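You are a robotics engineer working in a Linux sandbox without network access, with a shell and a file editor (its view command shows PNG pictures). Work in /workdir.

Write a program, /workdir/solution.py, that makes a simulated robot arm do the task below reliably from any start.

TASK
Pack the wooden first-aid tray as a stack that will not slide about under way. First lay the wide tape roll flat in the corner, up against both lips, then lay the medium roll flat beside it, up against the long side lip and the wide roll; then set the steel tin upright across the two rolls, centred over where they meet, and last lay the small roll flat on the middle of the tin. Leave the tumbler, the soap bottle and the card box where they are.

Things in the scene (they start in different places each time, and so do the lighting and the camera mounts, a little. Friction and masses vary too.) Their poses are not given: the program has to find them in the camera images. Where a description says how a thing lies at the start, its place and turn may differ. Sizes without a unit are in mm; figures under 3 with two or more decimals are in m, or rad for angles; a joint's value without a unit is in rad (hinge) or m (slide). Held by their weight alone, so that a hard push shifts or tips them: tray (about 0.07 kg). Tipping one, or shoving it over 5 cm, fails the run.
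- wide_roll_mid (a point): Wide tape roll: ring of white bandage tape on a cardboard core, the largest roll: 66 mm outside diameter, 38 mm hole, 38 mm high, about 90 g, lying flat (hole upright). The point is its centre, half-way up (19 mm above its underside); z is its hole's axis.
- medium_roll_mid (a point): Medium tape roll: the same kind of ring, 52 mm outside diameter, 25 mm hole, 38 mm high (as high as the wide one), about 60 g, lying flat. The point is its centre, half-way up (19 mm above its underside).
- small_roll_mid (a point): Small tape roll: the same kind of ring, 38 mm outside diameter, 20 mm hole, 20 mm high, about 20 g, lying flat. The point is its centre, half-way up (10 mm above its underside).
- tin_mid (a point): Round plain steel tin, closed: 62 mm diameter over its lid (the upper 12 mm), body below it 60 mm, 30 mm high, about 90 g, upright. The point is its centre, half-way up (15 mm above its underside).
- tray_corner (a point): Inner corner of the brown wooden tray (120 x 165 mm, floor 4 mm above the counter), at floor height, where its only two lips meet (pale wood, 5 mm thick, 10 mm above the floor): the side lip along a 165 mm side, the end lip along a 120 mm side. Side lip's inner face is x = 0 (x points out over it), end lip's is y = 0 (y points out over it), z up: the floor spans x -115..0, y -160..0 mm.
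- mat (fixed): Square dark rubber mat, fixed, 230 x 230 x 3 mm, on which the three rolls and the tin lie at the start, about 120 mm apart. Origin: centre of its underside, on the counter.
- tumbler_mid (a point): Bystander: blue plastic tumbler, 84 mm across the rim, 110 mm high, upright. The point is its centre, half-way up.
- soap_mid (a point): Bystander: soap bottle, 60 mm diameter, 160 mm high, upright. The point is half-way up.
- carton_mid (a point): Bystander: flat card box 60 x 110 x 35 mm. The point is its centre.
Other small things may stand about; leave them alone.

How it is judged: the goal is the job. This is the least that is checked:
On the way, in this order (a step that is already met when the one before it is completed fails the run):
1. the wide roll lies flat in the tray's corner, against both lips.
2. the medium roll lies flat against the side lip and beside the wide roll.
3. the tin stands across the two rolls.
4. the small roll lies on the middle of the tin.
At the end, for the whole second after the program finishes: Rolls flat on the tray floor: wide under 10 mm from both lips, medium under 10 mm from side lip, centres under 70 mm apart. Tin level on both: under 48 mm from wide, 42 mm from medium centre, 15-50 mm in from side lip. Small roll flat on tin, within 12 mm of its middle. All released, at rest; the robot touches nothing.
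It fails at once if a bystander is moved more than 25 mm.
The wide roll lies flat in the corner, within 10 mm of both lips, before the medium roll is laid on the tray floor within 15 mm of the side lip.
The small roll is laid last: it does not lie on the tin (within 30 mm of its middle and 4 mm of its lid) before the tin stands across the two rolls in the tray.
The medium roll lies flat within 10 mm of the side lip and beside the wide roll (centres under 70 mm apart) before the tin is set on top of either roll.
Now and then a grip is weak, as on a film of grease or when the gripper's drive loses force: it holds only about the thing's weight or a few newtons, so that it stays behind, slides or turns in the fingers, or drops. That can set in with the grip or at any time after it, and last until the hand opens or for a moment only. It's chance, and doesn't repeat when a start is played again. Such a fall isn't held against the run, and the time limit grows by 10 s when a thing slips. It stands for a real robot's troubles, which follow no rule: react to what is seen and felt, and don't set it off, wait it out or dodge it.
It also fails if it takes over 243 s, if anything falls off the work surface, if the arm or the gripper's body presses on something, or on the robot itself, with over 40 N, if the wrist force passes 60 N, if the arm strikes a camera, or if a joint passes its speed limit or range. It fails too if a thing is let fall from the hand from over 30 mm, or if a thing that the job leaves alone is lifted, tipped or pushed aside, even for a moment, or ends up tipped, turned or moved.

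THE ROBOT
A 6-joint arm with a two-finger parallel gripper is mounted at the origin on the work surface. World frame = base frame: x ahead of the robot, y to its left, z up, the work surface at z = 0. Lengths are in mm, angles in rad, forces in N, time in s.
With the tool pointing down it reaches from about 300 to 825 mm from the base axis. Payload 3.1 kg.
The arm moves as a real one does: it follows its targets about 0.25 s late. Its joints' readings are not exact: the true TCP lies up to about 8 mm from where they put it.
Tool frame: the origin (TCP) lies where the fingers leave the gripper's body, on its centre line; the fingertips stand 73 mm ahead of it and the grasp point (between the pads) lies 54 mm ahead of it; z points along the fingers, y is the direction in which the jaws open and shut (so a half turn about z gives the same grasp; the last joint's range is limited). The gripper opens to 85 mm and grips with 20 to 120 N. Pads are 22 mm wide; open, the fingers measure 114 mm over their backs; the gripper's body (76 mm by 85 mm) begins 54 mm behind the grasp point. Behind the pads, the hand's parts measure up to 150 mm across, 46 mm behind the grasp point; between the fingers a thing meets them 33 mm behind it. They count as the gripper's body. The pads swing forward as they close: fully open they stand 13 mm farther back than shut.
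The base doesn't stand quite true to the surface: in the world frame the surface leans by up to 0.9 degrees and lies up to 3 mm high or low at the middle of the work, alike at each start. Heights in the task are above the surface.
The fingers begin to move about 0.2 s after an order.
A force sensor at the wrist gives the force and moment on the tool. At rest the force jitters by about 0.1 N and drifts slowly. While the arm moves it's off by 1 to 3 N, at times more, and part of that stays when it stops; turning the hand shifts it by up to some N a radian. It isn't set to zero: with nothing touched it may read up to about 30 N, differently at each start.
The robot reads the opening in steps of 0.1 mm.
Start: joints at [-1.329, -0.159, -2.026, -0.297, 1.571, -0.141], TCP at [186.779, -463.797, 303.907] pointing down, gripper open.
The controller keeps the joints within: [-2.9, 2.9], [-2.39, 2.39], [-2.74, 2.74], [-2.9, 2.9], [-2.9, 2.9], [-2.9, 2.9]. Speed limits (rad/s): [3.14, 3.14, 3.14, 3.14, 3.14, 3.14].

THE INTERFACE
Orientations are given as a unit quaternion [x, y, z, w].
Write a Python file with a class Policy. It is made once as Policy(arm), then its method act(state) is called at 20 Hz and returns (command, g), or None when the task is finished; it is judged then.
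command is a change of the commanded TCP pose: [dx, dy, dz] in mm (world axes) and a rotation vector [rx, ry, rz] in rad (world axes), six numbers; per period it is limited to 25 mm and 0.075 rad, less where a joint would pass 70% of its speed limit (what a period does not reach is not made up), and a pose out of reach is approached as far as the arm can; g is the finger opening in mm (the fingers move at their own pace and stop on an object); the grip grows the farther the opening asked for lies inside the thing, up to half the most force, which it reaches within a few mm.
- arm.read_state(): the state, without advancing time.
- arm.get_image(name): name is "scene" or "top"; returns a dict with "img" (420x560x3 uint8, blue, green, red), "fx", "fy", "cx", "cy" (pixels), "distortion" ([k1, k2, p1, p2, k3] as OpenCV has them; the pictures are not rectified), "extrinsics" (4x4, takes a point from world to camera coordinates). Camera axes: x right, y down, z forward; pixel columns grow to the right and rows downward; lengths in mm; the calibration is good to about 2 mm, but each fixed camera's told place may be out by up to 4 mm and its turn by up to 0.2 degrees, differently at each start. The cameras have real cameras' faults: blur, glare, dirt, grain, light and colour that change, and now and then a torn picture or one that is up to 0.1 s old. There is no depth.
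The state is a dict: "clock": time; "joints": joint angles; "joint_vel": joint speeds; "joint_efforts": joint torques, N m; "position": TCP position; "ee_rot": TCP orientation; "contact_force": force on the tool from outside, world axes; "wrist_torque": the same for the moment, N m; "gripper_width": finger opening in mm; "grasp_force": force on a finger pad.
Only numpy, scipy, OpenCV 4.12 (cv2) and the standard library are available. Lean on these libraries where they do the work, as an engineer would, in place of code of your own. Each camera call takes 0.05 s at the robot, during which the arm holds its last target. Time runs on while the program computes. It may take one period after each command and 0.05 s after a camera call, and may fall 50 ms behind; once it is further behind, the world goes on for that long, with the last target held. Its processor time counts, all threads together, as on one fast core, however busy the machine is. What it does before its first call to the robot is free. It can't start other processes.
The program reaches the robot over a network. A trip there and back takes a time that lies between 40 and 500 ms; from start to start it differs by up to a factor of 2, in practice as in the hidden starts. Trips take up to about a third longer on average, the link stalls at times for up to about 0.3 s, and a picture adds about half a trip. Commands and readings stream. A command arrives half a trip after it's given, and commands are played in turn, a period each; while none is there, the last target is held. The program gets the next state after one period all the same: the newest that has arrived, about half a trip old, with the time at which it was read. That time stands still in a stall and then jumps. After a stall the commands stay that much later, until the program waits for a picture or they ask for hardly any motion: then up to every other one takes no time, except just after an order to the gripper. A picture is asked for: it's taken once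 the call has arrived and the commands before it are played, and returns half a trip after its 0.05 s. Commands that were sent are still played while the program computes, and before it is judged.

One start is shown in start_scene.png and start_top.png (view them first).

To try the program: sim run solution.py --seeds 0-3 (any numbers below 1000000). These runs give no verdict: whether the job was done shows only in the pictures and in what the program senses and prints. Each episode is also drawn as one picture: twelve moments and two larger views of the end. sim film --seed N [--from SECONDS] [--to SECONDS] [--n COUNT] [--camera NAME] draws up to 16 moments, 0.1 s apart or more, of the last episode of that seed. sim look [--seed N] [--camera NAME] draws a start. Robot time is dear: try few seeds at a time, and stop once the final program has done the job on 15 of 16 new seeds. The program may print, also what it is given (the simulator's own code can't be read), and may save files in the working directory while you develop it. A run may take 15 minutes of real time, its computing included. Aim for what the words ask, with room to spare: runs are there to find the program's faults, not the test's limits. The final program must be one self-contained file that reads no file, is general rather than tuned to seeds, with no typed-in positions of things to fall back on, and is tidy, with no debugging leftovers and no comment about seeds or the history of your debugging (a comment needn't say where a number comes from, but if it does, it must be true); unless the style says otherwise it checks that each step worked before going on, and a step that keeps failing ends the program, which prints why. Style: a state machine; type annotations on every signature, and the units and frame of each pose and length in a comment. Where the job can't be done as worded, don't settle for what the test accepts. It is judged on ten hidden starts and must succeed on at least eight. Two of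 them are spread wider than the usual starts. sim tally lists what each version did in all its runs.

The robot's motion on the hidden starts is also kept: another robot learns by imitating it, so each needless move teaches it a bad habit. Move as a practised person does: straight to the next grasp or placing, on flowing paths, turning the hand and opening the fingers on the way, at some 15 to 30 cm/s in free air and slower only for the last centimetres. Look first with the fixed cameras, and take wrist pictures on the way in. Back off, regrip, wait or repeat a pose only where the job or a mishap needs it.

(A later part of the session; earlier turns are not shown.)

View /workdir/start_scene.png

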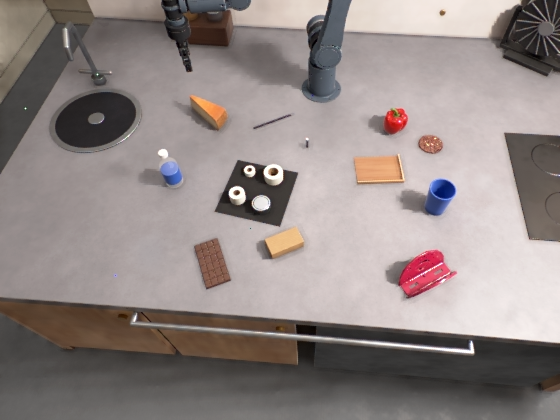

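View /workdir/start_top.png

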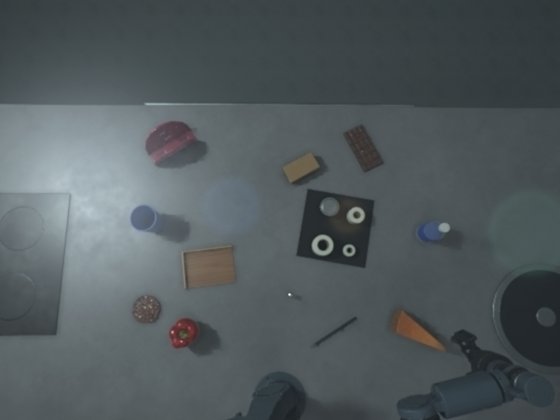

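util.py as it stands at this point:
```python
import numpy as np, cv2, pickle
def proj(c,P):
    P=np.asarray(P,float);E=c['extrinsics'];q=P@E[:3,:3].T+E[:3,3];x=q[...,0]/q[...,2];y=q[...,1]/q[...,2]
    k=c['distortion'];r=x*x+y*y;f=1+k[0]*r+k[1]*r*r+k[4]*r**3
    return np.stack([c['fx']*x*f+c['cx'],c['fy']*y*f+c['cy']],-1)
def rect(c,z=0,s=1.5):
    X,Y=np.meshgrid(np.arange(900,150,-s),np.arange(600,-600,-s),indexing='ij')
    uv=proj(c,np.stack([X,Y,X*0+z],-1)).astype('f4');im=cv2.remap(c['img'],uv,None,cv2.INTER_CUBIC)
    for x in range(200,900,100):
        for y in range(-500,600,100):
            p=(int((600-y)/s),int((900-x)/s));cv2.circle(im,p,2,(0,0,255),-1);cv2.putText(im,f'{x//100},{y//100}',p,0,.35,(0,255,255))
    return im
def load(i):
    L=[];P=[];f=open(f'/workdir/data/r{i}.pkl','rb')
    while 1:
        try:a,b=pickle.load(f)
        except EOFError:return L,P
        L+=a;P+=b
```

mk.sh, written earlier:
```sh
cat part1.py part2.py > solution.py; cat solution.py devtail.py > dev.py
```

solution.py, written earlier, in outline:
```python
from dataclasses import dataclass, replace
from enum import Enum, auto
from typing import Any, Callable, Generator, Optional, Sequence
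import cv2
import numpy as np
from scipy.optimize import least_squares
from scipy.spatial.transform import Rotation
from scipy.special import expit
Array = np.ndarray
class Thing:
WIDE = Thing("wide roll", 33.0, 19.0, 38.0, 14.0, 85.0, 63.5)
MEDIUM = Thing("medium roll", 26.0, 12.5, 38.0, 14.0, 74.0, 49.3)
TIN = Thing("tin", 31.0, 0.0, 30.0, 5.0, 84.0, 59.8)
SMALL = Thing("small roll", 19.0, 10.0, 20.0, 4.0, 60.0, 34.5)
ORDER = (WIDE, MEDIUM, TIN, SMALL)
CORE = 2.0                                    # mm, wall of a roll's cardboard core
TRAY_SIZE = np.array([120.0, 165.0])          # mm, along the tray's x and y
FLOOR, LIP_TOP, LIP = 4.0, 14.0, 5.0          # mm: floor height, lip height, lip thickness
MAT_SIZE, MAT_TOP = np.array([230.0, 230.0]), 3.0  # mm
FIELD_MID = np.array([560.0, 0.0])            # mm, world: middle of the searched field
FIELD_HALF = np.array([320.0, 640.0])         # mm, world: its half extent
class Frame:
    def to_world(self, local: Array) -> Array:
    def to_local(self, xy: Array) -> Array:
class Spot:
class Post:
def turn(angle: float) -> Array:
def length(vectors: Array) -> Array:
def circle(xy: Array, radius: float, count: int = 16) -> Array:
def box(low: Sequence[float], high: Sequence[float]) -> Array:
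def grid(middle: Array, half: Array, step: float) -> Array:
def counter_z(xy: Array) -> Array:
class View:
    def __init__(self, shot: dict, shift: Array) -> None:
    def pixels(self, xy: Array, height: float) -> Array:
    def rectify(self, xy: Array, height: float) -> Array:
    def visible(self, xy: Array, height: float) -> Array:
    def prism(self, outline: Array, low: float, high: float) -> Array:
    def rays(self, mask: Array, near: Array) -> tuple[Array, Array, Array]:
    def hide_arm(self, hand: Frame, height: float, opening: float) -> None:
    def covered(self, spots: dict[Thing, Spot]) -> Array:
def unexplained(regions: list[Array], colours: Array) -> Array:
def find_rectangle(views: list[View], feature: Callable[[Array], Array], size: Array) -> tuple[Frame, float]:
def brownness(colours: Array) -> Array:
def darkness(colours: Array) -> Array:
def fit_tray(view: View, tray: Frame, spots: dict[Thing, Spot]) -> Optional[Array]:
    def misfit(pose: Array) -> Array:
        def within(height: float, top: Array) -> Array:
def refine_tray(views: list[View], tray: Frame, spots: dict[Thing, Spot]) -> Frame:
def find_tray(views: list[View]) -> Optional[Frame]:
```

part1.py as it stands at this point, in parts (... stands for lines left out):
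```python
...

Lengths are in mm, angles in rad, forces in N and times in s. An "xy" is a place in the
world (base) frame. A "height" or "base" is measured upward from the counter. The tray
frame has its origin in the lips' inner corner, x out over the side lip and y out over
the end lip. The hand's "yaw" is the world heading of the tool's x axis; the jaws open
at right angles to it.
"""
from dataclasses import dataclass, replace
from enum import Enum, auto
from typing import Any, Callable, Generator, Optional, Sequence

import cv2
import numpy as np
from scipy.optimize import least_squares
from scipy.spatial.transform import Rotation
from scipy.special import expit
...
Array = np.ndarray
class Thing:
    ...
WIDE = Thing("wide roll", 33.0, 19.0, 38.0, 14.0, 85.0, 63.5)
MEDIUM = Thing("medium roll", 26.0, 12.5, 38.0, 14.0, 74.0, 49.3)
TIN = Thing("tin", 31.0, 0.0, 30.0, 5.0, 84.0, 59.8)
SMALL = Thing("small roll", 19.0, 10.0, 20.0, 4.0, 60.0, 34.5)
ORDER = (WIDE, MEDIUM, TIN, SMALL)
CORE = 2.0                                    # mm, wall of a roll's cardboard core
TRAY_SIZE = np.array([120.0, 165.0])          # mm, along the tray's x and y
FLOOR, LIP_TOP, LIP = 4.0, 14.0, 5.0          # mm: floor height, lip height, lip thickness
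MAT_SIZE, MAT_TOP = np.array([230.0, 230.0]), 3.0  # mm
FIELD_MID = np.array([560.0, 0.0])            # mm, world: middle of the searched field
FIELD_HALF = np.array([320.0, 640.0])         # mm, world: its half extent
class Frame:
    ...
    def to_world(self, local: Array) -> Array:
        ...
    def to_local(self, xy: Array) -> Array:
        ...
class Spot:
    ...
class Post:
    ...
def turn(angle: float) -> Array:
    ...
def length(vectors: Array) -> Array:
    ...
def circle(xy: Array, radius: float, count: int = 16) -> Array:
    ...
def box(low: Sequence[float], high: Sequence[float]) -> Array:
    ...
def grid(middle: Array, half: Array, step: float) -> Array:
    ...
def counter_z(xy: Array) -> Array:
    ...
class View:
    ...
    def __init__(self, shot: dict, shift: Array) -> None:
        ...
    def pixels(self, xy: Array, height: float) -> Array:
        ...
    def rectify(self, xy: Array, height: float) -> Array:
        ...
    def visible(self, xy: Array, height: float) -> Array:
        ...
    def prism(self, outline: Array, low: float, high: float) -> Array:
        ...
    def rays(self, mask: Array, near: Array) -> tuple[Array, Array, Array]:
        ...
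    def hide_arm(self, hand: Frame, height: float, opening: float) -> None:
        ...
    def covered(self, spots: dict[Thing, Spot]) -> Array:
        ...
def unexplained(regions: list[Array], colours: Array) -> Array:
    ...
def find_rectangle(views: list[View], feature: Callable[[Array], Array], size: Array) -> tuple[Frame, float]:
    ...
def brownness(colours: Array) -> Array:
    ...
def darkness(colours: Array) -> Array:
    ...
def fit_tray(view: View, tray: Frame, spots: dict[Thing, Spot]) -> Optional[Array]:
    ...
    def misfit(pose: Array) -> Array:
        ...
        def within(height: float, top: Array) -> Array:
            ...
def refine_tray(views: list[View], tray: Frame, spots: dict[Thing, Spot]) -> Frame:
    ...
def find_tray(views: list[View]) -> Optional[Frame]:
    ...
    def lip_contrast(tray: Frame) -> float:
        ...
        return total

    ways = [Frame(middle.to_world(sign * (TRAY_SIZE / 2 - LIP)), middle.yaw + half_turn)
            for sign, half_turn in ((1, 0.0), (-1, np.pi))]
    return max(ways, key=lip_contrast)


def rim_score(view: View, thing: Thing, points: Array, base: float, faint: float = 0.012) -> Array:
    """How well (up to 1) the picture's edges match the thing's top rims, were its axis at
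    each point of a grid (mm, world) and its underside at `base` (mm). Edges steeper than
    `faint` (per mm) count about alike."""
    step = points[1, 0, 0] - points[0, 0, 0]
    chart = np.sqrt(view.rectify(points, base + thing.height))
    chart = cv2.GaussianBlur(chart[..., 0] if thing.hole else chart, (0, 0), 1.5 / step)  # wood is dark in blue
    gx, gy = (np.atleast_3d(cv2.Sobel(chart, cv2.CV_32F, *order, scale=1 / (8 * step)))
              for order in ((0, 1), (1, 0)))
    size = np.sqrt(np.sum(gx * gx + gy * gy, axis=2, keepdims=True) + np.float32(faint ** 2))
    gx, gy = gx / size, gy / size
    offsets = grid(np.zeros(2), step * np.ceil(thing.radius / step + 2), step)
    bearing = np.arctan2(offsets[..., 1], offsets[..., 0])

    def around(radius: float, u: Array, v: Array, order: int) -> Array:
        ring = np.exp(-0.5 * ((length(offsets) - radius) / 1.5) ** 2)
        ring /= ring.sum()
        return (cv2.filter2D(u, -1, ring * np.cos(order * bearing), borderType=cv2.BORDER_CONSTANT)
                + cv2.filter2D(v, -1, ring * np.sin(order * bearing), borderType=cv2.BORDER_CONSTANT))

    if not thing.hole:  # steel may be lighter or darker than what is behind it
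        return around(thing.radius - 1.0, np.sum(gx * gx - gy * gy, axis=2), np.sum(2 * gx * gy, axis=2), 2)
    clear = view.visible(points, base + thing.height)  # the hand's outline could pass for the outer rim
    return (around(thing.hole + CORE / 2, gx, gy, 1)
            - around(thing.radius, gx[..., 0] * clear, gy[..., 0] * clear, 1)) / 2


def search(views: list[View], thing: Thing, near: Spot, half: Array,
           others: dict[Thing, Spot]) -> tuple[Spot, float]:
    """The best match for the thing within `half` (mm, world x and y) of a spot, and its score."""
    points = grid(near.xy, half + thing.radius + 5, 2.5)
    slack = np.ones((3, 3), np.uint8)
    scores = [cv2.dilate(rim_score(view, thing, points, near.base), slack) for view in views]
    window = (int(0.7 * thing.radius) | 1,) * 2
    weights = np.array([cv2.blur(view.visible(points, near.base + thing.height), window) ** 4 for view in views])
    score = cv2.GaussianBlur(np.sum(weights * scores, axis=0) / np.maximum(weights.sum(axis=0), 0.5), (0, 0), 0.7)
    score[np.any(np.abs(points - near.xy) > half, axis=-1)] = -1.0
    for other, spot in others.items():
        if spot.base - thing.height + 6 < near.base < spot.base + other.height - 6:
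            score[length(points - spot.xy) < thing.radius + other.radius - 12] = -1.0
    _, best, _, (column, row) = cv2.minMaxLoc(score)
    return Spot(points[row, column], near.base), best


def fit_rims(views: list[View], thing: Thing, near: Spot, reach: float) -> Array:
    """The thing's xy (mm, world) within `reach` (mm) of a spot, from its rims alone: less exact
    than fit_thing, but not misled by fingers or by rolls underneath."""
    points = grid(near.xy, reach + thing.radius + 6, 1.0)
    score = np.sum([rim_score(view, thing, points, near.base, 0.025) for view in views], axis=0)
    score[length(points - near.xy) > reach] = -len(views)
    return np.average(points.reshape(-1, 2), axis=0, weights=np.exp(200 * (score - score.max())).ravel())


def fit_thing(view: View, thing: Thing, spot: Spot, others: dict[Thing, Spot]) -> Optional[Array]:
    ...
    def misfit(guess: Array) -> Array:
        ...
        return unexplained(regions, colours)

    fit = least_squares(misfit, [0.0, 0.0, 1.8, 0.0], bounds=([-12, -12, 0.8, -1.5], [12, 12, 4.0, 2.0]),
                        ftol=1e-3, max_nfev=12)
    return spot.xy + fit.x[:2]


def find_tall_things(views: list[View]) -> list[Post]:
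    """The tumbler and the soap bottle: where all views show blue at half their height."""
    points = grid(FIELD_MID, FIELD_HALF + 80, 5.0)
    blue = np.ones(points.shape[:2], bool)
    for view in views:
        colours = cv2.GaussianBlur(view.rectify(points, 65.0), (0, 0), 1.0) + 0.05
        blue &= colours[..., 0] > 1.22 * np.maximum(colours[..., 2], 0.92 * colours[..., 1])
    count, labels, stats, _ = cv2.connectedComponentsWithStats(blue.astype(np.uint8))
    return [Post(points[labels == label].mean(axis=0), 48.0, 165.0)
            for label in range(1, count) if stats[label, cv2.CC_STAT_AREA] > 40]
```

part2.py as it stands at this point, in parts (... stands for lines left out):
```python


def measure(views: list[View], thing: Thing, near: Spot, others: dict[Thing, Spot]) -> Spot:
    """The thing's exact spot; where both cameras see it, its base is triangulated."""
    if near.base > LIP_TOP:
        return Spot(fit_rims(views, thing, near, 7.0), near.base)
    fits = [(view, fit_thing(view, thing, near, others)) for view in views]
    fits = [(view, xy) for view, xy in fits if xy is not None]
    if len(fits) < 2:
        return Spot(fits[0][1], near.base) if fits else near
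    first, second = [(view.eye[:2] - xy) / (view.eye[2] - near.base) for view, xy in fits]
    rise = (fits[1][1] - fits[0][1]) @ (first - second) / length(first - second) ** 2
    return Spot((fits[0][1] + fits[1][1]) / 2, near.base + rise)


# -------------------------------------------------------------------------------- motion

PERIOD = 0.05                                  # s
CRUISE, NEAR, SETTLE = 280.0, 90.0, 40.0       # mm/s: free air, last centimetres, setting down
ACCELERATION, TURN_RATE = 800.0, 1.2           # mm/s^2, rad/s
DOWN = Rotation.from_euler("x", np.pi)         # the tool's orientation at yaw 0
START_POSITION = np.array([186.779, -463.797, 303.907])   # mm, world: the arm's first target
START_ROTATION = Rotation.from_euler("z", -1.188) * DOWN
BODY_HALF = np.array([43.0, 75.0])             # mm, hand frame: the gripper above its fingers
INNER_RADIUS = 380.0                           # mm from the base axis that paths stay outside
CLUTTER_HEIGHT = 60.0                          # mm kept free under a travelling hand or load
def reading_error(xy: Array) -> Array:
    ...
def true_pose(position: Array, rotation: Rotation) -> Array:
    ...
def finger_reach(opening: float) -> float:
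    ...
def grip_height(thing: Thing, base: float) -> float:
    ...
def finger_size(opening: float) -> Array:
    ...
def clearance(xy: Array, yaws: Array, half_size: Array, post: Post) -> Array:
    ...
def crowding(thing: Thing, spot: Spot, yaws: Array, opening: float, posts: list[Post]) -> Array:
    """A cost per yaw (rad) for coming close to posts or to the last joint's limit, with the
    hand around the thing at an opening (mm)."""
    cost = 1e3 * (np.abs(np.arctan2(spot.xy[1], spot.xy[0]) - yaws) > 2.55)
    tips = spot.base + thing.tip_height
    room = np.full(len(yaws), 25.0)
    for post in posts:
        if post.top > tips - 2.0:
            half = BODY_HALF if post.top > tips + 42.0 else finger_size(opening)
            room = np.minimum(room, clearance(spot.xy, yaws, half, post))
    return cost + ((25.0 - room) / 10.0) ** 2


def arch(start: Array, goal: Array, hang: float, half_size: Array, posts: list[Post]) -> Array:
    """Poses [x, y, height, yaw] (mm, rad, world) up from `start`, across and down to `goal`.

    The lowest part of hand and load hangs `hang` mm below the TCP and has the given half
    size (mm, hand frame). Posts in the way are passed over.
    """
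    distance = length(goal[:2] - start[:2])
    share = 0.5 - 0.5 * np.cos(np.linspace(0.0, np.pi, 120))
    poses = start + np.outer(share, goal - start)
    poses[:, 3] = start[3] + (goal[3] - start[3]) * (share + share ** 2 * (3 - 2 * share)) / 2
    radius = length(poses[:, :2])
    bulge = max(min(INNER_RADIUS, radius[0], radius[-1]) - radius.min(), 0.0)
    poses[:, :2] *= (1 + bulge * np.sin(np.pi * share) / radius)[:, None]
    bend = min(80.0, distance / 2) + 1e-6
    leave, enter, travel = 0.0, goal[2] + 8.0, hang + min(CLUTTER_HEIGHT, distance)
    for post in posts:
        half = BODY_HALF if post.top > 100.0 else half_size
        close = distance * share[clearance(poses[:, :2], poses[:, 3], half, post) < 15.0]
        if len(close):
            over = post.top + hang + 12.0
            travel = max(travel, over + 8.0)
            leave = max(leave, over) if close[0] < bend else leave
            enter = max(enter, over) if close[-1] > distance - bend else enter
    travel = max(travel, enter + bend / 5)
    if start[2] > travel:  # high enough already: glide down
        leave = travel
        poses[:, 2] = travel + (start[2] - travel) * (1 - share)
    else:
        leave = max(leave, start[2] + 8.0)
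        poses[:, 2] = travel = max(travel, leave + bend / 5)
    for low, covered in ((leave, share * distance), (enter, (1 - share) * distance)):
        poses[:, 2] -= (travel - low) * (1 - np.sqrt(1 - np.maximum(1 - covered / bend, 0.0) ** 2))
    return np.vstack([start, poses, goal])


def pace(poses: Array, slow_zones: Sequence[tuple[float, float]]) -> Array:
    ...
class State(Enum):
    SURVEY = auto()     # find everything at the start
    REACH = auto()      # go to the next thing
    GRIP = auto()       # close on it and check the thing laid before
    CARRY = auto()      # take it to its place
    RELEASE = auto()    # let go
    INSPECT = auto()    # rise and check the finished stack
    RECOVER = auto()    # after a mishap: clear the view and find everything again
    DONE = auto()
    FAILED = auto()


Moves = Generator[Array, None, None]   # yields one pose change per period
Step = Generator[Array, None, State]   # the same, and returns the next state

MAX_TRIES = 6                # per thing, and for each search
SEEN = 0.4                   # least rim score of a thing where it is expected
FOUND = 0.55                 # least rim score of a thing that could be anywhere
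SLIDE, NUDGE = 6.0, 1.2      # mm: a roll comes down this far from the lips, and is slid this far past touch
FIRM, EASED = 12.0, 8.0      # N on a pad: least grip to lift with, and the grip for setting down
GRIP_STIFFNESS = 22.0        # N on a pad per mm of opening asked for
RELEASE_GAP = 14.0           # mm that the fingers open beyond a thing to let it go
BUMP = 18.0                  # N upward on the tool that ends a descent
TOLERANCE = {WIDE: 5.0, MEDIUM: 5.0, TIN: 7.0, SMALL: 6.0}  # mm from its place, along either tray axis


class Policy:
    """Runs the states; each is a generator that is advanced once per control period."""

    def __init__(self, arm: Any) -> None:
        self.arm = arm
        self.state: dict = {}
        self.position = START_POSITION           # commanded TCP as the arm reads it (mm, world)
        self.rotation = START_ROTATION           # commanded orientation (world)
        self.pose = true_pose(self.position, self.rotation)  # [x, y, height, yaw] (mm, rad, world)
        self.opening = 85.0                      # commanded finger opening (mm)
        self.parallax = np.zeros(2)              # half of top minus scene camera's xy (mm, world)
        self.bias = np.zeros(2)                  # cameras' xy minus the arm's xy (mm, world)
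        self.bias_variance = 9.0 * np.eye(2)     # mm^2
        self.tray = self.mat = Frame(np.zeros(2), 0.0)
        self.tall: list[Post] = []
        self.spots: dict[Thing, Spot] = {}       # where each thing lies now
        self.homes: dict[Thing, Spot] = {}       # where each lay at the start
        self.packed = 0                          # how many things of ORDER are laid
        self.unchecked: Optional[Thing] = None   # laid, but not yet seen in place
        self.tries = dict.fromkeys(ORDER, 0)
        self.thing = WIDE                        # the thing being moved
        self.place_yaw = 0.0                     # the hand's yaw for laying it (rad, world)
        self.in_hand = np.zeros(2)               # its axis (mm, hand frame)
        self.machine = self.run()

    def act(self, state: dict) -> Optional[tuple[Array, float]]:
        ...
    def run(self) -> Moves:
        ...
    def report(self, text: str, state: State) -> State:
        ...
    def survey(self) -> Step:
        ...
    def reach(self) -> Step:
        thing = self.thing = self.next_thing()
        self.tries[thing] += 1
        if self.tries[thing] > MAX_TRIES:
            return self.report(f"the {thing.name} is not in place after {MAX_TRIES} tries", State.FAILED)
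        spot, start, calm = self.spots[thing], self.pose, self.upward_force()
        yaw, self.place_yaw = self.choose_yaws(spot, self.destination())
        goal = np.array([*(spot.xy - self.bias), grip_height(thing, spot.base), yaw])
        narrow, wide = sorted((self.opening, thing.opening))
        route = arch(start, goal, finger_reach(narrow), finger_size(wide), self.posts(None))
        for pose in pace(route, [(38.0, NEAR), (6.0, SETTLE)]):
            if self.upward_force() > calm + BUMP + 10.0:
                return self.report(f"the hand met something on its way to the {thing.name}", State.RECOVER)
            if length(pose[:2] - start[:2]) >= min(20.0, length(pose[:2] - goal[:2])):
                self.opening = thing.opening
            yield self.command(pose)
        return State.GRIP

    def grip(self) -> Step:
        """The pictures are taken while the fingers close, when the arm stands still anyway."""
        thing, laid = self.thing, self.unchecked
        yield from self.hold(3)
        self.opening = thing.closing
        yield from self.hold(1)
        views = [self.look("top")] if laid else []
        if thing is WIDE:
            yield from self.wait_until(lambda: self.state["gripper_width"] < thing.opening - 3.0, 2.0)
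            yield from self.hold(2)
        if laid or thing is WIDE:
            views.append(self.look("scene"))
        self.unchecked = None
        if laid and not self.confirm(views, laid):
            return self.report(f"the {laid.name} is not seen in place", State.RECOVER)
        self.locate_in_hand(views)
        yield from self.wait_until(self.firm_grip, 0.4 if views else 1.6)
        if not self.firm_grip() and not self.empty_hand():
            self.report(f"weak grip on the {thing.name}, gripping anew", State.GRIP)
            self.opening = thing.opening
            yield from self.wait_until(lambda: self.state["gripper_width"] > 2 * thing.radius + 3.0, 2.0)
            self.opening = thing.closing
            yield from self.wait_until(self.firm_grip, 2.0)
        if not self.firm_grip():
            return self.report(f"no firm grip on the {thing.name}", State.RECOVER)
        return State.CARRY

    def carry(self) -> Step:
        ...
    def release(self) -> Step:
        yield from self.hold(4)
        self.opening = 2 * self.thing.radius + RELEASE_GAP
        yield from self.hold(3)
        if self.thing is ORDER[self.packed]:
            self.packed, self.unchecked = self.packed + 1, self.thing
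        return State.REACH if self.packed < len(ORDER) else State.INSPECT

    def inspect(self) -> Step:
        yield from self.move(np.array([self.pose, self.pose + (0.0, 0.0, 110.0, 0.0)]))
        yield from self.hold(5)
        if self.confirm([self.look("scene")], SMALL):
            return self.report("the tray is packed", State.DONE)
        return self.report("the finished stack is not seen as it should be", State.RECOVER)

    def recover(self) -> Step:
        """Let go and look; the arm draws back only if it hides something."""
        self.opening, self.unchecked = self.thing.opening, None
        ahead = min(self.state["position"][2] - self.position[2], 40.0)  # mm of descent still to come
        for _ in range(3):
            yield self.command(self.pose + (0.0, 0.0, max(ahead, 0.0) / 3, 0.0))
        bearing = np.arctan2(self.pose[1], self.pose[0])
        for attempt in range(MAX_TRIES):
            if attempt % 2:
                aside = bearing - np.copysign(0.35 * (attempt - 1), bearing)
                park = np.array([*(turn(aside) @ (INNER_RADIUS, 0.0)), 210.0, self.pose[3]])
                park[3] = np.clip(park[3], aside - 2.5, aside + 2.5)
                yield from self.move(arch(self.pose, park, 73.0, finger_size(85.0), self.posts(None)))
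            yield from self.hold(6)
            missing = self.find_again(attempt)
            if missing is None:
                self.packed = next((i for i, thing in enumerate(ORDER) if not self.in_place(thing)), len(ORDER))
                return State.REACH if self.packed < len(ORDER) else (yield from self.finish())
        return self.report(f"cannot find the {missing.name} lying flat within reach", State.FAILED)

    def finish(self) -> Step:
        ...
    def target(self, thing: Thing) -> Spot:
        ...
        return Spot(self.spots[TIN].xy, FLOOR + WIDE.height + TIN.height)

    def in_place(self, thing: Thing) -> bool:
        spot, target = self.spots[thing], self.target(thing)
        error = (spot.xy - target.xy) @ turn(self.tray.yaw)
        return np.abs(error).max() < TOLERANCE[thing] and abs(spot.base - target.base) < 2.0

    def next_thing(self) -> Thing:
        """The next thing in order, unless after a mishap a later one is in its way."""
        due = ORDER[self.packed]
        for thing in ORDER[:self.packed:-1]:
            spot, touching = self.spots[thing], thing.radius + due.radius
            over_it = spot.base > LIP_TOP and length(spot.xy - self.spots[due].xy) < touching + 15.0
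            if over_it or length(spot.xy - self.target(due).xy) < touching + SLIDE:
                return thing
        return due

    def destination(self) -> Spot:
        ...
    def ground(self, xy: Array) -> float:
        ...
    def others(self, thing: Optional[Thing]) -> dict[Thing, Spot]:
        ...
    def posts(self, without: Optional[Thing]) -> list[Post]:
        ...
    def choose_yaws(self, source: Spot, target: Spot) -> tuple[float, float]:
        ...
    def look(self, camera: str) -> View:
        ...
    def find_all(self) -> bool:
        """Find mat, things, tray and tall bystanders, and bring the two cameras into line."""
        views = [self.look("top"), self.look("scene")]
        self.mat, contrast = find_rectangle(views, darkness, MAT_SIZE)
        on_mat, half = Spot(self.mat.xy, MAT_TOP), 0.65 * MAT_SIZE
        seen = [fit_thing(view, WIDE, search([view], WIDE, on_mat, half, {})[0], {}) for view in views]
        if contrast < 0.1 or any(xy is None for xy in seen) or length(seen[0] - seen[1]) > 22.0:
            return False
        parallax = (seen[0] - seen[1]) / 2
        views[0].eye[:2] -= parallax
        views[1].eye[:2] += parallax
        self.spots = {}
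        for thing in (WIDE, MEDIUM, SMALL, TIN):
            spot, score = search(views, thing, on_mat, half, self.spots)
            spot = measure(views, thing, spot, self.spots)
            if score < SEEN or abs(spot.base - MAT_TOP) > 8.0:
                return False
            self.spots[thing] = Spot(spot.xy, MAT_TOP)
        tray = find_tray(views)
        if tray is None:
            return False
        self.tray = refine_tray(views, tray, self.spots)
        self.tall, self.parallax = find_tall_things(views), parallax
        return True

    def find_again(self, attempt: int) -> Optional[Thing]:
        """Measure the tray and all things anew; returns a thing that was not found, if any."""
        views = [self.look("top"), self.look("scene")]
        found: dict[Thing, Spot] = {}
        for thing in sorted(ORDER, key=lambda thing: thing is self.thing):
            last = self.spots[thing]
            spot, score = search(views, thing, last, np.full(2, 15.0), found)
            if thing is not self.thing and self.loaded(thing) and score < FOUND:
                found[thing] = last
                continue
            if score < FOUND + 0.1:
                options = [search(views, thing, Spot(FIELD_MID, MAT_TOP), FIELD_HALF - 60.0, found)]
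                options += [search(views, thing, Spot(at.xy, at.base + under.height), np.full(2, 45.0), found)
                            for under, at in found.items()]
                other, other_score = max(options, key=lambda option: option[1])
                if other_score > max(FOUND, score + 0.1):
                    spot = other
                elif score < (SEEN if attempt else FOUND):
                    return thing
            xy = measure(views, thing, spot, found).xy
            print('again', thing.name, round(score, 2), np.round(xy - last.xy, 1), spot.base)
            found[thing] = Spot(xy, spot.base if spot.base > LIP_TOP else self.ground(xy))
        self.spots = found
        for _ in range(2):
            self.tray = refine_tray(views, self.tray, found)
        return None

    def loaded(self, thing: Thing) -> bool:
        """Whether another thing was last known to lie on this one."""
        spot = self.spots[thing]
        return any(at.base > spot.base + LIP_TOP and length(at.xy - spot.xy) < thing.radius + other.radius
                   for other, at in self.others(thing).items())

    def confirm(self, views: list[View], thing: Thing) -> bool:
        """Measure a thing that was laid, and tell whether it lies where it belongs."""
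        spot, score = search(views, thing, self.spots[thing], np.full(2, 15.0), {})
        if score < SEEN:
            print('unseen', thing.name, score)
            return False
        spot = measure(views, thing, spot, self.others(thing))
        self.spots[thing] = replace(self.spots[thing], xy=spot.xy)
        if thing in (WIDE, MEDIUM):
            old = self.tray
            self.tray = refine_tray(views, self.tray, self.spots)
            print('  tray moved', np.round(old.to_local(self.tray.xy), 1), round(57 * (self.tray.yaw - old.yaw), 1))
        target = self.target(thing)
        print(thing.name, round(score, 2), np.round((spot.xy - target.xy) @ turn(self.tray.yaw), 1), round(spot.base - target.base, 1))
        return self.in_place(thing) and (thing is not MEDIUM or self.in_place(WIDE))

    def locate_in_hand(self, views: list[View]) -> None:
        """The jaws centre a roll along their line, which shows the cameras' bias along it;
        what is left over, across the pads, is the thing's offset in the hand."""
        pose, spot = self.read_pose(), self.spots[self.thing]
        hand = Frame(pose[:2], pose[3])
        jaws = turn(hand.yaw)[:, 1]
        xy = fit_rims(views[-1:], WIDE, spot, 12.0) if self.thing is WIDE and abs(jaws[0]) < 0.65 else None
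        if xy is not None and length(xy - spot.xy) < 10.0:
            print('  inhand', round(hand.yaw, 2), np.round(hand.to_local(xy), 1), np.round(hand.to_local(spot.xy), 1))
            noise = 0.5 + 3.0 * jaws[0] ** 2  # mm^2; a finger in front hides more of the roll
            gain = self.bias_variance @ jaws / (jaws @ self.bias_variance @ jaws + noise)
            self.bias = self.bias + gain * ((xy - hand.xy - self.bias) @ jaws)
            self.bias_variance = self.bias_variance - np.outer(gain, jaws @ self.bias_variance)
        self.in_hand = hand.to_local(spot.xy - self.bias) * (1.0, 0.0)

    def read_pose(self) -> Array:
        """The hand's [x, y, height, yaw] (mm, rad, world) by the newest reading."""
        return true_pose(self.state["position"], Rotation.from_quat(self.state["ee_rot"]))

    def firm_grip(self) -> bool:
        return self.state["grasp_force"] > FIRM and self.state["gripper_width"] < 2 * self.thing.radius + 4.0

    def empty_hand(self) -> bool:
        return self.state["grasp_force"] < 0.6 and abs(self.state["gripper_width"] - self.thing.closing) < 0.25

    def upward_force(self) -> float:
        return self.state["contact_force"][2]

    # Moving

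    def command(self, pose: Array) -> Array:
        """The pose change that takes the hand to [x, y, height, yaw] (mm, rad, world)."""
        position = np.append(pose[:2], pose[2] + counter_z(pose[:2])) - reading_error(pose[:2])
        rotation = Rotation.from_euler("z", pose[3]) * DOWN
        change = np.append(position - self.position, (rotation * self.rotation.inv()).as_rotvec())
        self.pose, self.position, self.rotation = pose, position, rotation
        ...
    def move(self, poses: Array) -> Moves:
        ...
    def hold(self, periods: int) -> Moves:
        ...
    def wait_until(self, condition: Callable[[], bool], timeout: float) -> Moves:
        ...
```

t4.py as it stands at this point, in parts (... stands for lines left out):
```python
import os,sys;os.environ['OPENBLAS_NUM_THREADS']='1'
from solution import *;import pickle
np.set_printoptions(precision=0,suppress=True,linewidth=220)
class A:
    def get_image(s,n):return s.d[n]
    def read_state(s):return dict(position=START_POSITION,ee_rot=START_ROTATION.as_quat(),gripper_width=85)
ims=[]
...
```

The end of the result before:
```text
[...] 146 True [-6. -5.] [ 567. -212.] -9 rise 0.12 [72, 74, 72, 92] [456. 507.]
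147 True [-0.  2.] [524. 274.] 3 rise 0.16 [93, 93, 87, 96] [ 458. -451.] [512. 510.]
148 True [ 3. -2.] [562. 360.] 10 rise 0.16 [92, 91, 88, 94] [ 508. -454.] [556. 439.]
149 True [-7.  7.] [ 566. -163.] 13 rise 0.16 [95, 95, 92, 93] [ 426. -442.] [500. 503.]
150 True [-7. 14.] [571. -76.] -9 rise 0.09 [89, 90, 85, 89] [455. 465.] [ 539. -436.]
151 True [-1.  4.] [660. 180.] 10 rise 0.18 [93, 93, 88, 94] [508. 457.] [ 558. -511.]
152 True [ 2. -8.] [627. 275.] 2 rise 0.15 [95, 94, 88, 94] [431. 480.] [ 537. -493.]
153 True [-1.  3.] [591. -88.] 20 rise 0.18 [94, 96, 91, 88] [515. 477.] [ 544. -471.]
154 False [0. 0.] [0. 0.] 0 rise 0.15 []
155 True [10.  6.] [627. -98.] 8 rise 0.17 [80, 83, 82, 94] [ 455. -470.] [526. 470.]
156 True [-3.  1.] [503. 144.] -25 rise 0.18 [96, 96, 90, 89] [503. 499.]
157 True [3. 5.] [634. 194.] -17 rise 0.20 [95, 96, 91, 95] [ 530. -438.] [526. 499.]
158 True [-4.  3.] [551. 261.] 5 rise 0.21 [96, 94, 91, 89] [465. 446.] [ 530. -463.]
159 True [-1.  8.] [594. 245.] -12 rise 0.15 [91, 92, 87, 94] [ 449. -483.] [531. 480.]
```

```bash
cd /workdir; cat > t5.py <<'E'
from solution import *;import pickle
D=pickle.load(open('data/looks.pkl','rb'));R=[]
for k in(110,112,154,124,146,156):
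    d=D[k];V=[View(d[n],np.zeros(2)) for n in d];m,c=find_rectangle(V,darkness,MAT_SIZE)
    print(k,m,c,[search([v],WIDE,Spot(m.xy,3),.65*MAT_SIZE,{}) for v in V],[v.eye.round() for v in V])
    R.append(np.hstack([d['top']['img'][120:330,70:510],d['scene']['img'][70:280,90:530]]))
cv2.imwrite('z.png',np.hstack([np.vstack(R[:3]),np.vstack(R[3:])]))
E
python3 t5.py
```

View /workdir/z.png

```text
110 Frame(xy=array([604.72989314, -66.14557173]), yaw=np.float64(-1.361356816555577)) 0.4144037067890167 [(Spot(xy=array([ 549.72989314, -116.14557173]), base=3), 0.9565093222633817), (Spot(xy=array([ 557.22989314, -126.14557173]), base=3), 0.678389344536923)] [array([ 469.,   32., 1187.]), array([1414.,   42., 1218.])]
112 Frame(xy=array([564.63212272, 189.95405613]), yaw=np.float64(-0.03490658503988659)) 0.45682254433631897 [(Spot(xy=array([624.63212272, 224.95405613]), base=3), 0.9614380527475255), (Spot(xy=array([622.13212272, 247.45405613]), base=3), 0.9431389001836146)] [array([ 528.,  -64., 1160.]), array([1407.,   53., 1240.])]
154 Frame(xy=array([468.52514158, 198.69662875]), yaw=np.float64(-1.2217304763960306)) 0.3489406108856201 [(Spot(xy=array([551.02514158, 141.19662875]), base=3), 0.9561614259031782), (Spot(xy=array([553.52514158, 166.19662875]), base=3), 0.9288158680870923)] [array([ 499., -116., 1189.]), array([1404.,   33., 1240.])]
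124 Frame(xy=array([ 494.41152418, -122.87453699]), yaw=np.float64(-1.5009831567151235)) 0.6085124015808105 [(Spot(xy=array([ 546.91152418, -155.37453699]), base=3), 0.9678110033173235), (Spot(xy=array([ 544.41152418, -157.87453699]), base=3), 0.937480735925922)] [array([ 427.,  -15., 1207.]), array([1408.,   30., 1219.])]
146 Frame(xy=array([550.67285353, 188.17280446]), yaw=np.float64(-1.361356816555577)) 0.463275671005249 [(Spot(xy=array([598.17285353, 270.67280446]), base=3), 0.9561122015766006), (Spot(xy=array([603.17285353, 273.17280446]), base=3), 0.4998753817890625)] [array([ 353.,   12., 1233.]), array([1381.,   63., 1208.])]
156 Frame(xy=array([ 472.18204275, -309.23131533]), yaw=np.float64(-1.4311699866353502)) 0.5344688892364502 [(Spot(xy=array([ 507.18204275, -359.23131533]), base=3), 0.964333044800394), (Spot(xy=array([ 509.68204275, -359.23131533]), base=3), 0.9658727524895161)] [array([ 374.,   20., 1209.]), array([1393.,   41., 1216.])]
```

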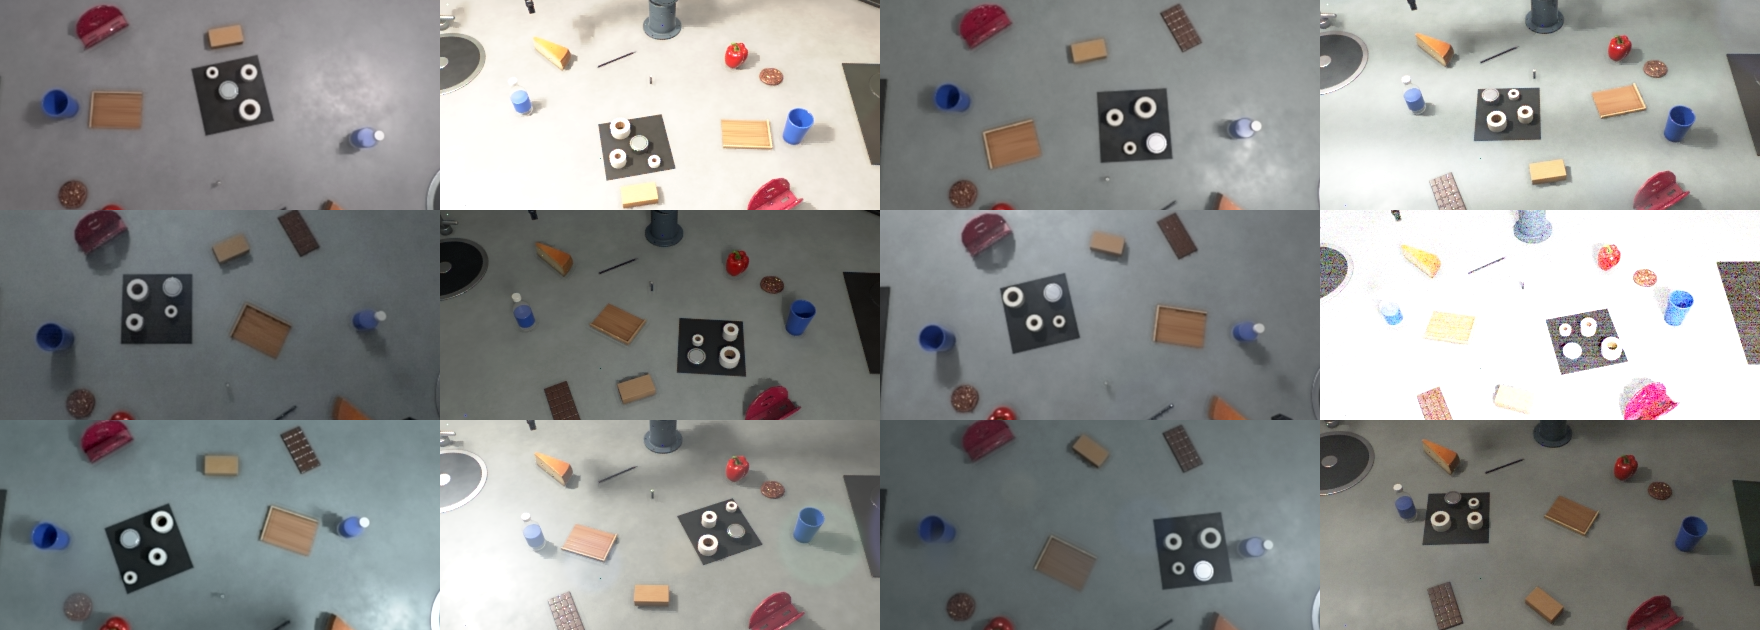

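```bash
cd /workdir; python3 - <<'E'
def sub(a,b,new):
    global s
    i=s.index(a);j=s.index(b,i) if b else len(s);s=s[:i]+new+s[j:]
def rep(a,b):
    global s
    assert a in s,a
    s=s.replace(a,b)
s=open('part1.py').read()
sub("def rim_score","    step = points",'''def roll_edges(view: View, points: Array, height: float, spots: dict[Thing, Spot]) -> Array:
    """Where, on a grid (mm, world) at a height (mm), the rims and outlines of the given rolls show."""
    edges = np.zeros(points.shape[:2], bool)
    slope = (points - view.eye[:2]) / (view.eye[2] - height)
    for thing, spot in spots.items():
        depths = np.linspace(height - spot.base - thing.height, height - spot.base, 4)
        from_axis = np.array([length(points + slope * depth - spot.xy) for depth in depths])
        for distance in (from_axis[0] - thing.hole, from_axis[0] - thing.radius, from_axis.min(0) - thing.radius):
            edges |= np.abs(distance) < 3.5
    return edges


def rim_score(view: View, thing: Thing, points: Array, base: float, others: dict[Thing, Spot],
              faint: float) -> Array:
    """How well (up to 1) the picture's edges match the thing's top rims, were its axis at
    each point of a grid (mm, world) and its underside at `base` (mm). Edges steeper than
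    `faint` (per mm) count about alike."""
''')
rep("""is behind it
""","""is behind it
        under = {other: spot for other, spot in others.items() if spot.base < base - LIP_TOP}
        if under:
            taken = roll_edges(view, points, base + thing.height, under)
            gx[taken] = gy[taken] = 0.0
""")
rep("rim_score(view, thing, points, near.base), slack)","rim_score(view, thing, points, near.base, others, 0.012), slack)")
rep("near: Spot, reach: float) ->","near: Spot, reach: float, others: dict[Thing, Spot]) ->")
rep("near.base, 0.025)","near.base, others, 0.025)")
sub("def find_tall_things",None,'''def find_tall_things(views: list[View]) -> list[Post]:
    """The tumbler and the soap bottle: the two places that stand out bluest at half their height."""
    points = grid(FIELD_MID, FIELD_HALF + 60, 6.0)
    charts = []
    for view in views:
        colours = view.rectify(points, 65.0) + 0.1
        blue = np.maximum(np.log(colours[..., 0] / colours[..., 2]), -0.05)
        charts.append(np.maximum(cv2.GaussianBlur(blue, (0, 0), 3.0) - cv2.GaussianBlur(blue, (0, 0), 10.0), 0.0))
    score, posts = np.prod(charts, axis=0), []
    for _ in range(2):
        xy = points[np.unravel_index(np.argmax(score), score.shape)]
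        score[length(points - xy) < 100.0] = 0.0
        posts.append(Post(xy, 48.0, 165.0))
    return posts
''')
open('part1.py','w').write(s)

s=open('part2.py').read()
sub("def measure(","# ------",'''def measure(views: list[View], thing: Thing, near: Spot, others: dict[Thing, Spot]) -> Spot:
    """The thing's exact spot, from the views that show it well; two of them also give its base."""
    if near.base > LIP_TOP:
        return Spot(fit_rims(views, thing, near, 6.0, others), near.base)
    scores = [search([view], thing, near, np.full(2, 6.0), {})[1] for view in views]
    fits = [(view, fit_thing(view, thing, near, others))
            for view, score in zip(views, scores) if score > max(scores) - 0.25]
    fits = [(view, xy) for view, xy in fits if xy is not None and length(xy - near.xy) < 9.0]
    if len(fits) < 2:
        return Spot(fits[0][1], near.base) if fits else near
    first, second = [(view.eye[:2] - xy) / (view.eye[2] - near.base) for view, xy in fits]
    rise = (fits[1][1] - fits[0][1]) @ (first - second) / length(first - second) ** 2
    return Spot((fits[0][1] + fits[1][1]) / 2, near.base + rise)


''')
sub("    room = np.full(len(yaws)","def arch",'''    for post in posts:
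        if post.top > tips - 2.0:
            half = BODY_HALF if post.top > tips + 42.0 else finger_size(opening)
            cost += (np.maximum(25.0 - clearance(spot.xy, yaws, half, post), 0.0) / 10.0) ** 2
    return cost


''')
rep("[(38.0, NEAR), (6.0, SETTLE)]","[(50.0, NEAR), (6.0, SETTLE)]")
rep("enter = max(enter, over) if","enter = max(enter, over + 6.0) if")
rep("6.0, 1.2      #","6.0, 1.0      #")
rep("{WIDE: 5.0, MEDIUM: 5.0, TIN: 7.0, SMALL: 6.0}","{WIDE: 6.0, MEDIUM: 6.0, TIN: 8.0, SMALL: 6.5}")
rep("SEEN = 0.4                   # least rim score of a thing where it is expected","SEEN = {WIDE: 0.4, MEDIUM: 0.4, TIN: 0.22, SMALL: 0.35}  # least rim score where a thing is expected")
rep("""        self.unchecked: Optional[Thing] = None   # laid, but not yet seen in place
""","""        self.unchecked: Optional[Thing] = None   # laid, but not yet seen in place
        self.laid_from = Frame(np.zeros(2), 0.0)  # the hand as it let that thing go
""")
sub("    def grip(","        yield from self.wait_until(self.firm_grip, 0.4",'''    def grip(self) -> Step:
        """The pictures are taken while the fingers close, when the arm stands still anyway."""
        thing, laid = self.thing, self.unchecked
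        in_sight = thing is WIDE and abs(np.sin(self.pose[3])) < 0.65
        yield from self.hold(3)
        self.opening, self.unchecked = thing.closing, None
        yield from self.hold(1)
        if laid:
            if not self.see_laid([self.look("top"), self.look("scene")], laid):
                return self.report(f"the {laid.name} is not seen where it was laid", State.RECOVER)
            if self.count_packed() < self.packed:
                self.centre_in_hand()
                self.packed, self.opening = self.count_packed(), thing.opening
                yield from self.hold(3)
                return self.report(f"the {ORDER[self.packed].name} lies askew, laying it anew", State.REACH)
        elif in_sight:
            yield from self.wait_until(lambda: self.state["gripper_width"] < thing.opening - 3.0, 2.0)
            yield from self.hold(2)
            self.see_gripped(self.look("scene"))
''')
rep("0.4 if views else 1.6","0.5 if laid or in_sight else 1.6")
rep("""        return State.CARRY
""","""        self.centre_in_hand()
        return State.CARRY
""")
rep("""self.packed + 1, self.thing
""","""self.packed + 1, self.thing
            self.laid_from = Frame(self.pose[:2], self.pose[3])
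""")
rep('''if self.confirm([self.look("scene")], SMALL):''','''if self.see_laid([self.look("scene")], SMALL) and self.in_place(SMALL):''')
rep("""                self.packed = next((i for i, thing in enumerate(ORDER) if not self.in_place(thing)), len(ORDER))
""","""                self.packed = min(self.packed, self.count_packed())
""")
rep('''    def next_thing(''','''    def count_packed(self) -> int:
        """How many things, from the first on, lie where they belong."""
        return next((index for index, thing in enumerate(ORDER) if not self.in_place(thing)), len(ORDER))

    def next_thing(''')
sub("        self.mat, contrast =","        tray = find_tray",'''        mats = [find_rectangle([view], darkness, MAT_SIZE)[0] for view in views]
        self.mat = Frame((mats[0].xy + mats[1].xy) / 2, mats[0].yaw)
        parallax = align(views, mats[0].xy - mats[1].xy)
        rough: dict[Thing, Spot] = {}
        for thing in (WIDE, MEDIUM, SMALL, TIN):
            rough[thing], score = search(views, thing, Spot(self.mat.xy, MAT_TOP), 0.65 * MAT_SIZE, rough)
            if score < FOUND:
                return False
        pairs = [[fit_thing(view, thing, spot, {}) for view in views] for thing, spot in rough.items()]
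        if any(xy is None for pair in pairs for xy in pair):
            return False
        parallax += align(views, np.median([top - scene for top, scene in pairs], axis=0))
        if length(parallax) > 11.0:  # beyond the cameras' stated errors: a torn picture
            return False
        self.spots = {thing: Spot(measure(views, thing, spot, {}).xy, MAT_TOP) for thing, spot in rough.items()}
''')
rep("self.tall, self.parallax = find_tall_things(views), parallax","self.tall, self.parallax, self.homes = find_tall_things(views), parallax, dict(self.spots)")
rep("def measure(",'''def align(views: list[View], difference: Array) -> Array:
    """Move two views to meet halfway, given first minus second's xy (mm, world); returns that half."""
    views[0].eye[:2] -= difference / 2
    views[1].eye[:2] += difference / 2
    return difference / 2


def measure(''')
sub("    def find_again(","    def read_pose(",'''    def find_again(self, attempt: int) -> Optional[Thing]:
        """Measure the tray and all things anew; returns a thing that was not found, if any."""
        views = [self.look("top"), self.look("scene")]
        found: dict[Thing, Spot] = {}
        for thing in sorted(ORDER, key=lambda thing: thing is self.thing):
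            last = self.spots[thing]
            spot, score = search(views, thing, last, np.full(2, 15.0), found)
            print('   local', thing.name, round(score, 2))
            if score < CLEAR and self.loaded(thing):
                found[thing] = last
                continue
            if score < CLEAR:
                rivals = self.others(thing) | found
                options = [search(views, thing, Spot(FIELD_MID, MAT_TOP), FIELD_HALF - 60.0, rivals)]
                options += [search(views, thing, Spot(at.xy, at.base + under.height), np.full(2, 30.0), rivals)
                            for under, at in rivals.items()]
                elsewhere, best = max(options, key=lambda option: option[1])
                print('   global', elsewhere, round(best, 2))
                if best > max(FOUND if attempt else CLEAR, score + 0.1):
                    spot = elsewhere
                elif score < (SEEN[thing] if last.base > LIP_TOP else FOUND):
                    return thing
            xy = measure(views, thing, spot, found).xy
            print('   again', thing.name, np.round(xy - last.xy, 1), spot.base)
            found[thing] = Spot(xy, spot.base if spot.base > LIP_TOP else self.ground(xy))
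        self.spots = found
        for _ in range(2):
            self.tray = refine_tray(views, self.tray, found)
        return None

    def loaded(self, thing: Thing) -> bool:
        """Whether another thing was last known to lie on this one."""
        spot = self.spots[thing]
        return any(at.base > spot.base + LIP_TOP and length(at.xy - spot.xy) < thing.radius + other.radius
                   for other, at in self.others(thing).items())

    def see_laid(self, views: list[View], laid: Thing) -> bool:
        """Measure a thing that was just laid, and what it may have nudged; False if it is not there."""
        for thing in (WIDE, MEDIUM) if laid is MEDIUM else (laid,):
            expected, others = self.spots[thing], self.others(thing)
            spot, score = search(views, thing, expected, np.full(2, 15.0), others)
            print(thing.name, round(score, 2))
            if score < SEEN[thing]:
                return False
            spot = measure(views, thing, spot, others)
            perched = spot.base > expected.base + 4.0
            self.spots[thing] = spot if perched else Spot(spot.xy, expected.base)
        if laid in (WIDE, MEDIUM):
            old = self.tray
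            self.tray = refine_tray(views, self.tray, self.spots)
            print('  tray moved', np.round(old.to_local(self.tray.xy), 1), round(57 * (self.tray.yaw - old.yaw), 1))
            self.learn_bias(self.laid_from, self.spots[laid].xy)
        print('  off', np.round((spot.xy - self.target(thing).xy) @ turn(self.tray.yaw), 1), round(spot.base - expected.base, 1), 'bias', self.bias.round(1))
        return True

    def see_gripped(self, view: View) -> None:
        """Measure where the jaws have pushed the roll; it cannot have moved across the pads."""
        pose, spot = self.read_pose(), self.spots[self.thing]
        xy = fit_rims([view], self.thing, spot, 12.0, {})
        print('  inhand', np.round((xy - spot.xy) @ turn(pose[3]), 1))
        if abs((xy - spot.xy) @ turn(pose[3])[:, 0]) < 4.0:
            self.learn_bias(Frame(pose[:2], pose[3]), xy)

    def learn_bias(self, hand: Frame, xy: Array) -> None:
        """Kalman step: along the jaws, a thing seen at xy (mm, world) was centred in this hand."""
        jaws = turn(hand.yaw)[:, 1]
        surprise = (xy - hand.xy - self.bias) @ jaws
        variance = jaws @ self.bias_variance @ jaws + 1.0
        if surprise ** 2 < 9.0 * variance:
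            gain = self.bias_variance @ jaws / variance
            self.bias = self.bias + gain * surprise
            self.bias_variance += 0.5 * np.eye(2) - variance * np.outer(gain, gain)

    def centre_in_hand(self) -> None:
        """The jaws centre the thing along their line; its offset across the pads remains."""
        hand, spot = Frame(self.pose[:2] + self.bias, self.pose[3]), self.spots[self.thing]
        self.in_hand = hand.to_local(spot.xy) * (1.0, 0.0)
        self.spots[self.thing] = Spot(hand.to_world(self.in_hand), spot.base)

''')
rep("SLIDE, NUDGE =","CLEAR = 0.7                  # rim score that leaves no doubt\nSLIDE, NUDGE =")
open('part2.py','w').write(s)
E
sed -i 's/import dataclass, replace/import dataclass/' part1.py
sh mk.sh; python3 t4.py | awk '{print}' | egrep "False|^(110|124|146|156|118)"; python3 t4.py | sed 's/.*[0-9]\] \[/[/' | paste - - - - ; cat > t6.py <<'E'
import os,sys;os.environ['OPENBLAS_NUM_THREADS']='1'
from solution import *;from util import load
np.set_printoptions(precision=1,suppress=True,linewidth=220,floatmode='fixed')
TH={t.name:t for t in ORDER}
for i in sys.argv[1:]:
  L,P=load(i);l=L[P[-2][3]-1];S={TH[a]:Spot(*b) for a,b in l['spots'].items()};O={t:S[t] for t in(WIDE,MEDIUM)}
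  for nm,pp in(('absent',P[-5:-3]),('there',P[-3:-1])):
   for gain in(1,2.2):
    V=[View(dict(c,img=np.clip(c['img']*(gain if n=='scene' else 1.),0,255)),l['par']*(-1 if n=='top' else 1)) for n,c,_,_ in pp];o=[]
    for vs in([V[0]],[V[1]],V):
      s,sc=search(vs,TIN,S[TIN],np.full(2,15.),O);o+=[measure(vs,TIN,s,O).xy-S[TIN].xy,'%.2f'%sc]
    g=search(V,TIN,Spot(FIELD_MID,3),FIELD_HALF-60,O|{SMALL:S[SMALL]})
    print(i,nm,gain,*o,'med %.2f'%search(V,MEDIUM,S[MEDIUM],np.full(2,6.),{})[1],g[0].xy,'%.2f'%g[1])
E
python3 t6.py a94371 a25457 a42422 a37008 o92383
```

```text
110 True [-10.  10.] [599. 387.] 0 rise 0.19 [81, 86, 79, 94] [546. 476.] [ 486. -460.]
118 True [6. 2.] [627. 183.] -16 rise 0.15 [72, 79, 75, 94] [462. 500.] [ 492. -412.]
124 True [0. 2.] [466. 362.] 14 rise 0.15 [95, 95, 88, 85] [564. 464.] [ 480. -436.]
146 True [-5. -5.] [ 567. -212.] -9 rise 0.12 [72, 74, 73, 92] [450. 524.] [ 492. -460.]
156 True [-3.  1.] [503. 144.] -25 rise 0.18 [96, 96, 90, 89] [504. 518.] [ 480. -484.]
[510. 518.] [ 462. -460.]	[540. 476.] [ 480. -472.]	[444. 482.] [ 564. -442.]	[438. 470.] [ 564. -484.]
[522. 476.] [ 546. -502.]	[552. 446.] [ 450. -466.]	[492. 518.] [ 498. -448.]	[510. 494.] [ 504. -430.]
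[486. 500.] [ 516. -472.]	[492. 500.] [ 462. -454.]	[546. 476.] [ 486. -460.]	[480. 452.] [ 588. -472.]
[474. 494.] [ 516. -454.]	[486. 512.] [ 462. -430.]	[498. 500.] [ 540. -472.]	[474. 488.] [ 510. -418.]
[474. 476.] [ 576. -472.]	[408. 488.] [ 462. -502.]	[462. 500.] [ 492. -412.]	[522. 470.] [ 474. -472.]
[492. 464.] [ 498. -424.]	[468. 518.] [ 522. -436.]	[456. 488.] [ 540. -454.]	[504. 524.] [ 576. -436.]
[564. 464.] [ 480. -436.]	[ 582. -418.] [444. 476.]	[480. 494.] [ 564. -496.]	[492. 464.] [ 450. -460.]
[522. 446.] [ 564. -472.]	[420. 512.] [ 480. -478.]	[438. 482.] [ 438. -454.]	[516. 506.] [ 504. -454.]
[456. 506.] [ 552. -484.]	[426. 488.] [ 510. -412.]	[528. 470.] [ 444. -496.]	[510. 530.] [ 570. -478.]
[510. 500.] [ 522. -478.]	[438. 482.] [ 438. -496.]	[576. 500.] [ 480. -454.]	[408. 524.] [ 456. -424.]
[480. 524.] [ 510. -418.]	[450. 464.] [ 462. -442.]	[528. 512.] [ 540. -472.]	[522. 506.] [ 534. -442.]
[504. 488.] [ 432. -442.]	[498. 494.] [ 444. -442.]	[450. 524.] [ 492. -460.]	[510. 518.] [ 462. -448.]
[552. 446.] [ 516. -448.]	[498. 506.] [ 432. -436.]	[444. 476.] [ 540. -442.]	[ 564. -502.] [492. 470.]
[426. 488.] [ 540. -490.]	[510. 482.] [ 552. -466.]	[486. 512.] [ 540. -430.]	[522. 476.] [ 462. -460.]
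[504. 518.] [ 480. -484.]	[516. 512.] [ 540. -430.]	[450. 458.] [ 540. -454.]	[528. 482.] [ 456. -478.]
a94371 absent 1 [-7.2 14.8] 0.28 [ 8.8 19.5] 0.20 [-6.3 16.6] 0.21 med 0.87 [ 514.0 -516.0] 0.45
a94371 absent 2.2 [-7.2 14.8] 0.28 [15.5 10.8] 0.03 [-7.2 14.8] 0.14 med 0.49 [ 514.0 -516.0] 0.45
a94371 there 1 [-4.4 -3.8] 0.36 [ 0.7 -0.8] 0.47 [ 0.9 -0.7] 0.40 med 0.51 [ 514.0 -516.0] 0.43
a94371 there 2.2 [-4.4 -3.8] 0.36 [3.9 1.9] 0.01 [-4.4 -3.8] 0.18 med 0.28 [ 516.5 -516.0] 0.44
a25457 absent 1 [-15.5  -9.2] 0.21 [ 16.2 -15.9] 0.27 [-18.7 -15.1] 0.16 med 0.92 [364.0 246.5] 0.43
a25457 absent 2.2 [-15.5  -9.2] 0.21 [ 16.4 -15.8] 0.10 [-7.6 -8.2] 0.14 med 0.66 [ 489.0 -458.5] 0.40
a25457 there 1 [-6.1  3.8] 0.28 [-0.9 -2.1] 0.48 [-1.1 -1.3] 0.36 med 0.16 [ 486.5 -458.5] 0.41
a25457 there 2.2 [-6.1  3.8] 0.28 [-14.2 -11.0] 0.04 [-6.2  3.6] 0.16 med 0.14 [ 486.5 -458.5] 0.37
a42422 absent 1 [-11.9  16.6] 0.25 [-4.7 11.1] 0.18 [-4.2 18.7] 0.21 med 0.84 [ 494.0 -493.5] 0.42
a42422 absent 2.2 [-11.9  16.6] 0.25 [15.9  7.2] 0.08 [-11.4  16.4] 0.16 med 0.57 [ 494.0 -493.5] 0.38
a42422 there 1 [4.6 1.8] 0.44 [ 6.5 -1.1] 0.31 [5.2 0.2] 0.38 med 0.54 [ 494.0 -493.5] 0.45
a42422 there 2.2 [4.6 1.8] 0.44 [16.4 -3.3] 0.14 [4.6 1.5] 0.28 med 0.42 [ 494.0 -493.5] 0.41
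a37008 absent 1 [  5.6 -10.7] 0.26 [ 13.5 -17.9] 0.13 [ 5.6 -9.2] 0.17 med 0.88 [ 481.5 -471.0] 0.41
a37008 absent 2.2 [  5.6 -10.7] 0.26 [6.7 0.7] 0.06 [  5.6 -10.7] 0.13 med 0.57 [ 481.5 -471.0] 0.40
a37008 there 1 [-3.4  2.3] 0.41 [-3.1 -1.6] 0.36 [-3.3  0.1] 0.38 med 0.41 [ 481.5 -471.0] 0.41
a37008 there 2.2 [-3.4  2.3] 0.41 [18.2  2.3] 0.11 [-3.3  2.2] 0.21 med 0.27 [ 481.5 -471.0] 0.40
o92383 absent 1 [14.2 16.9] 0.29 [ 11.4 -18.5] 0.21 [-19.1 -11.3] 0.15 med 0.91 [381.5 276.5] 0.44
o92383 absent 2.2 [14.2 16.9] 0.29 [6.5 2.2] 0.07 [14.3 16.8] 0.15 med 0.63 [ 511.5 -501.0] 0.44
o92383 there 1 [-7.1 -0.6] 0.39 [-7.8 -1.4] 0.59 [-7.5 -1.3] 0.49 med 0.32 [ 511.5 -501.0] 0.46
o92383 there 2.2 [-7.1 -0.6] 0.39 [-11.0  -1.5] 0.16 [-8.2 -0.5] 0.27 med 0.22 [ 511.5 -501.0] 0.42
```

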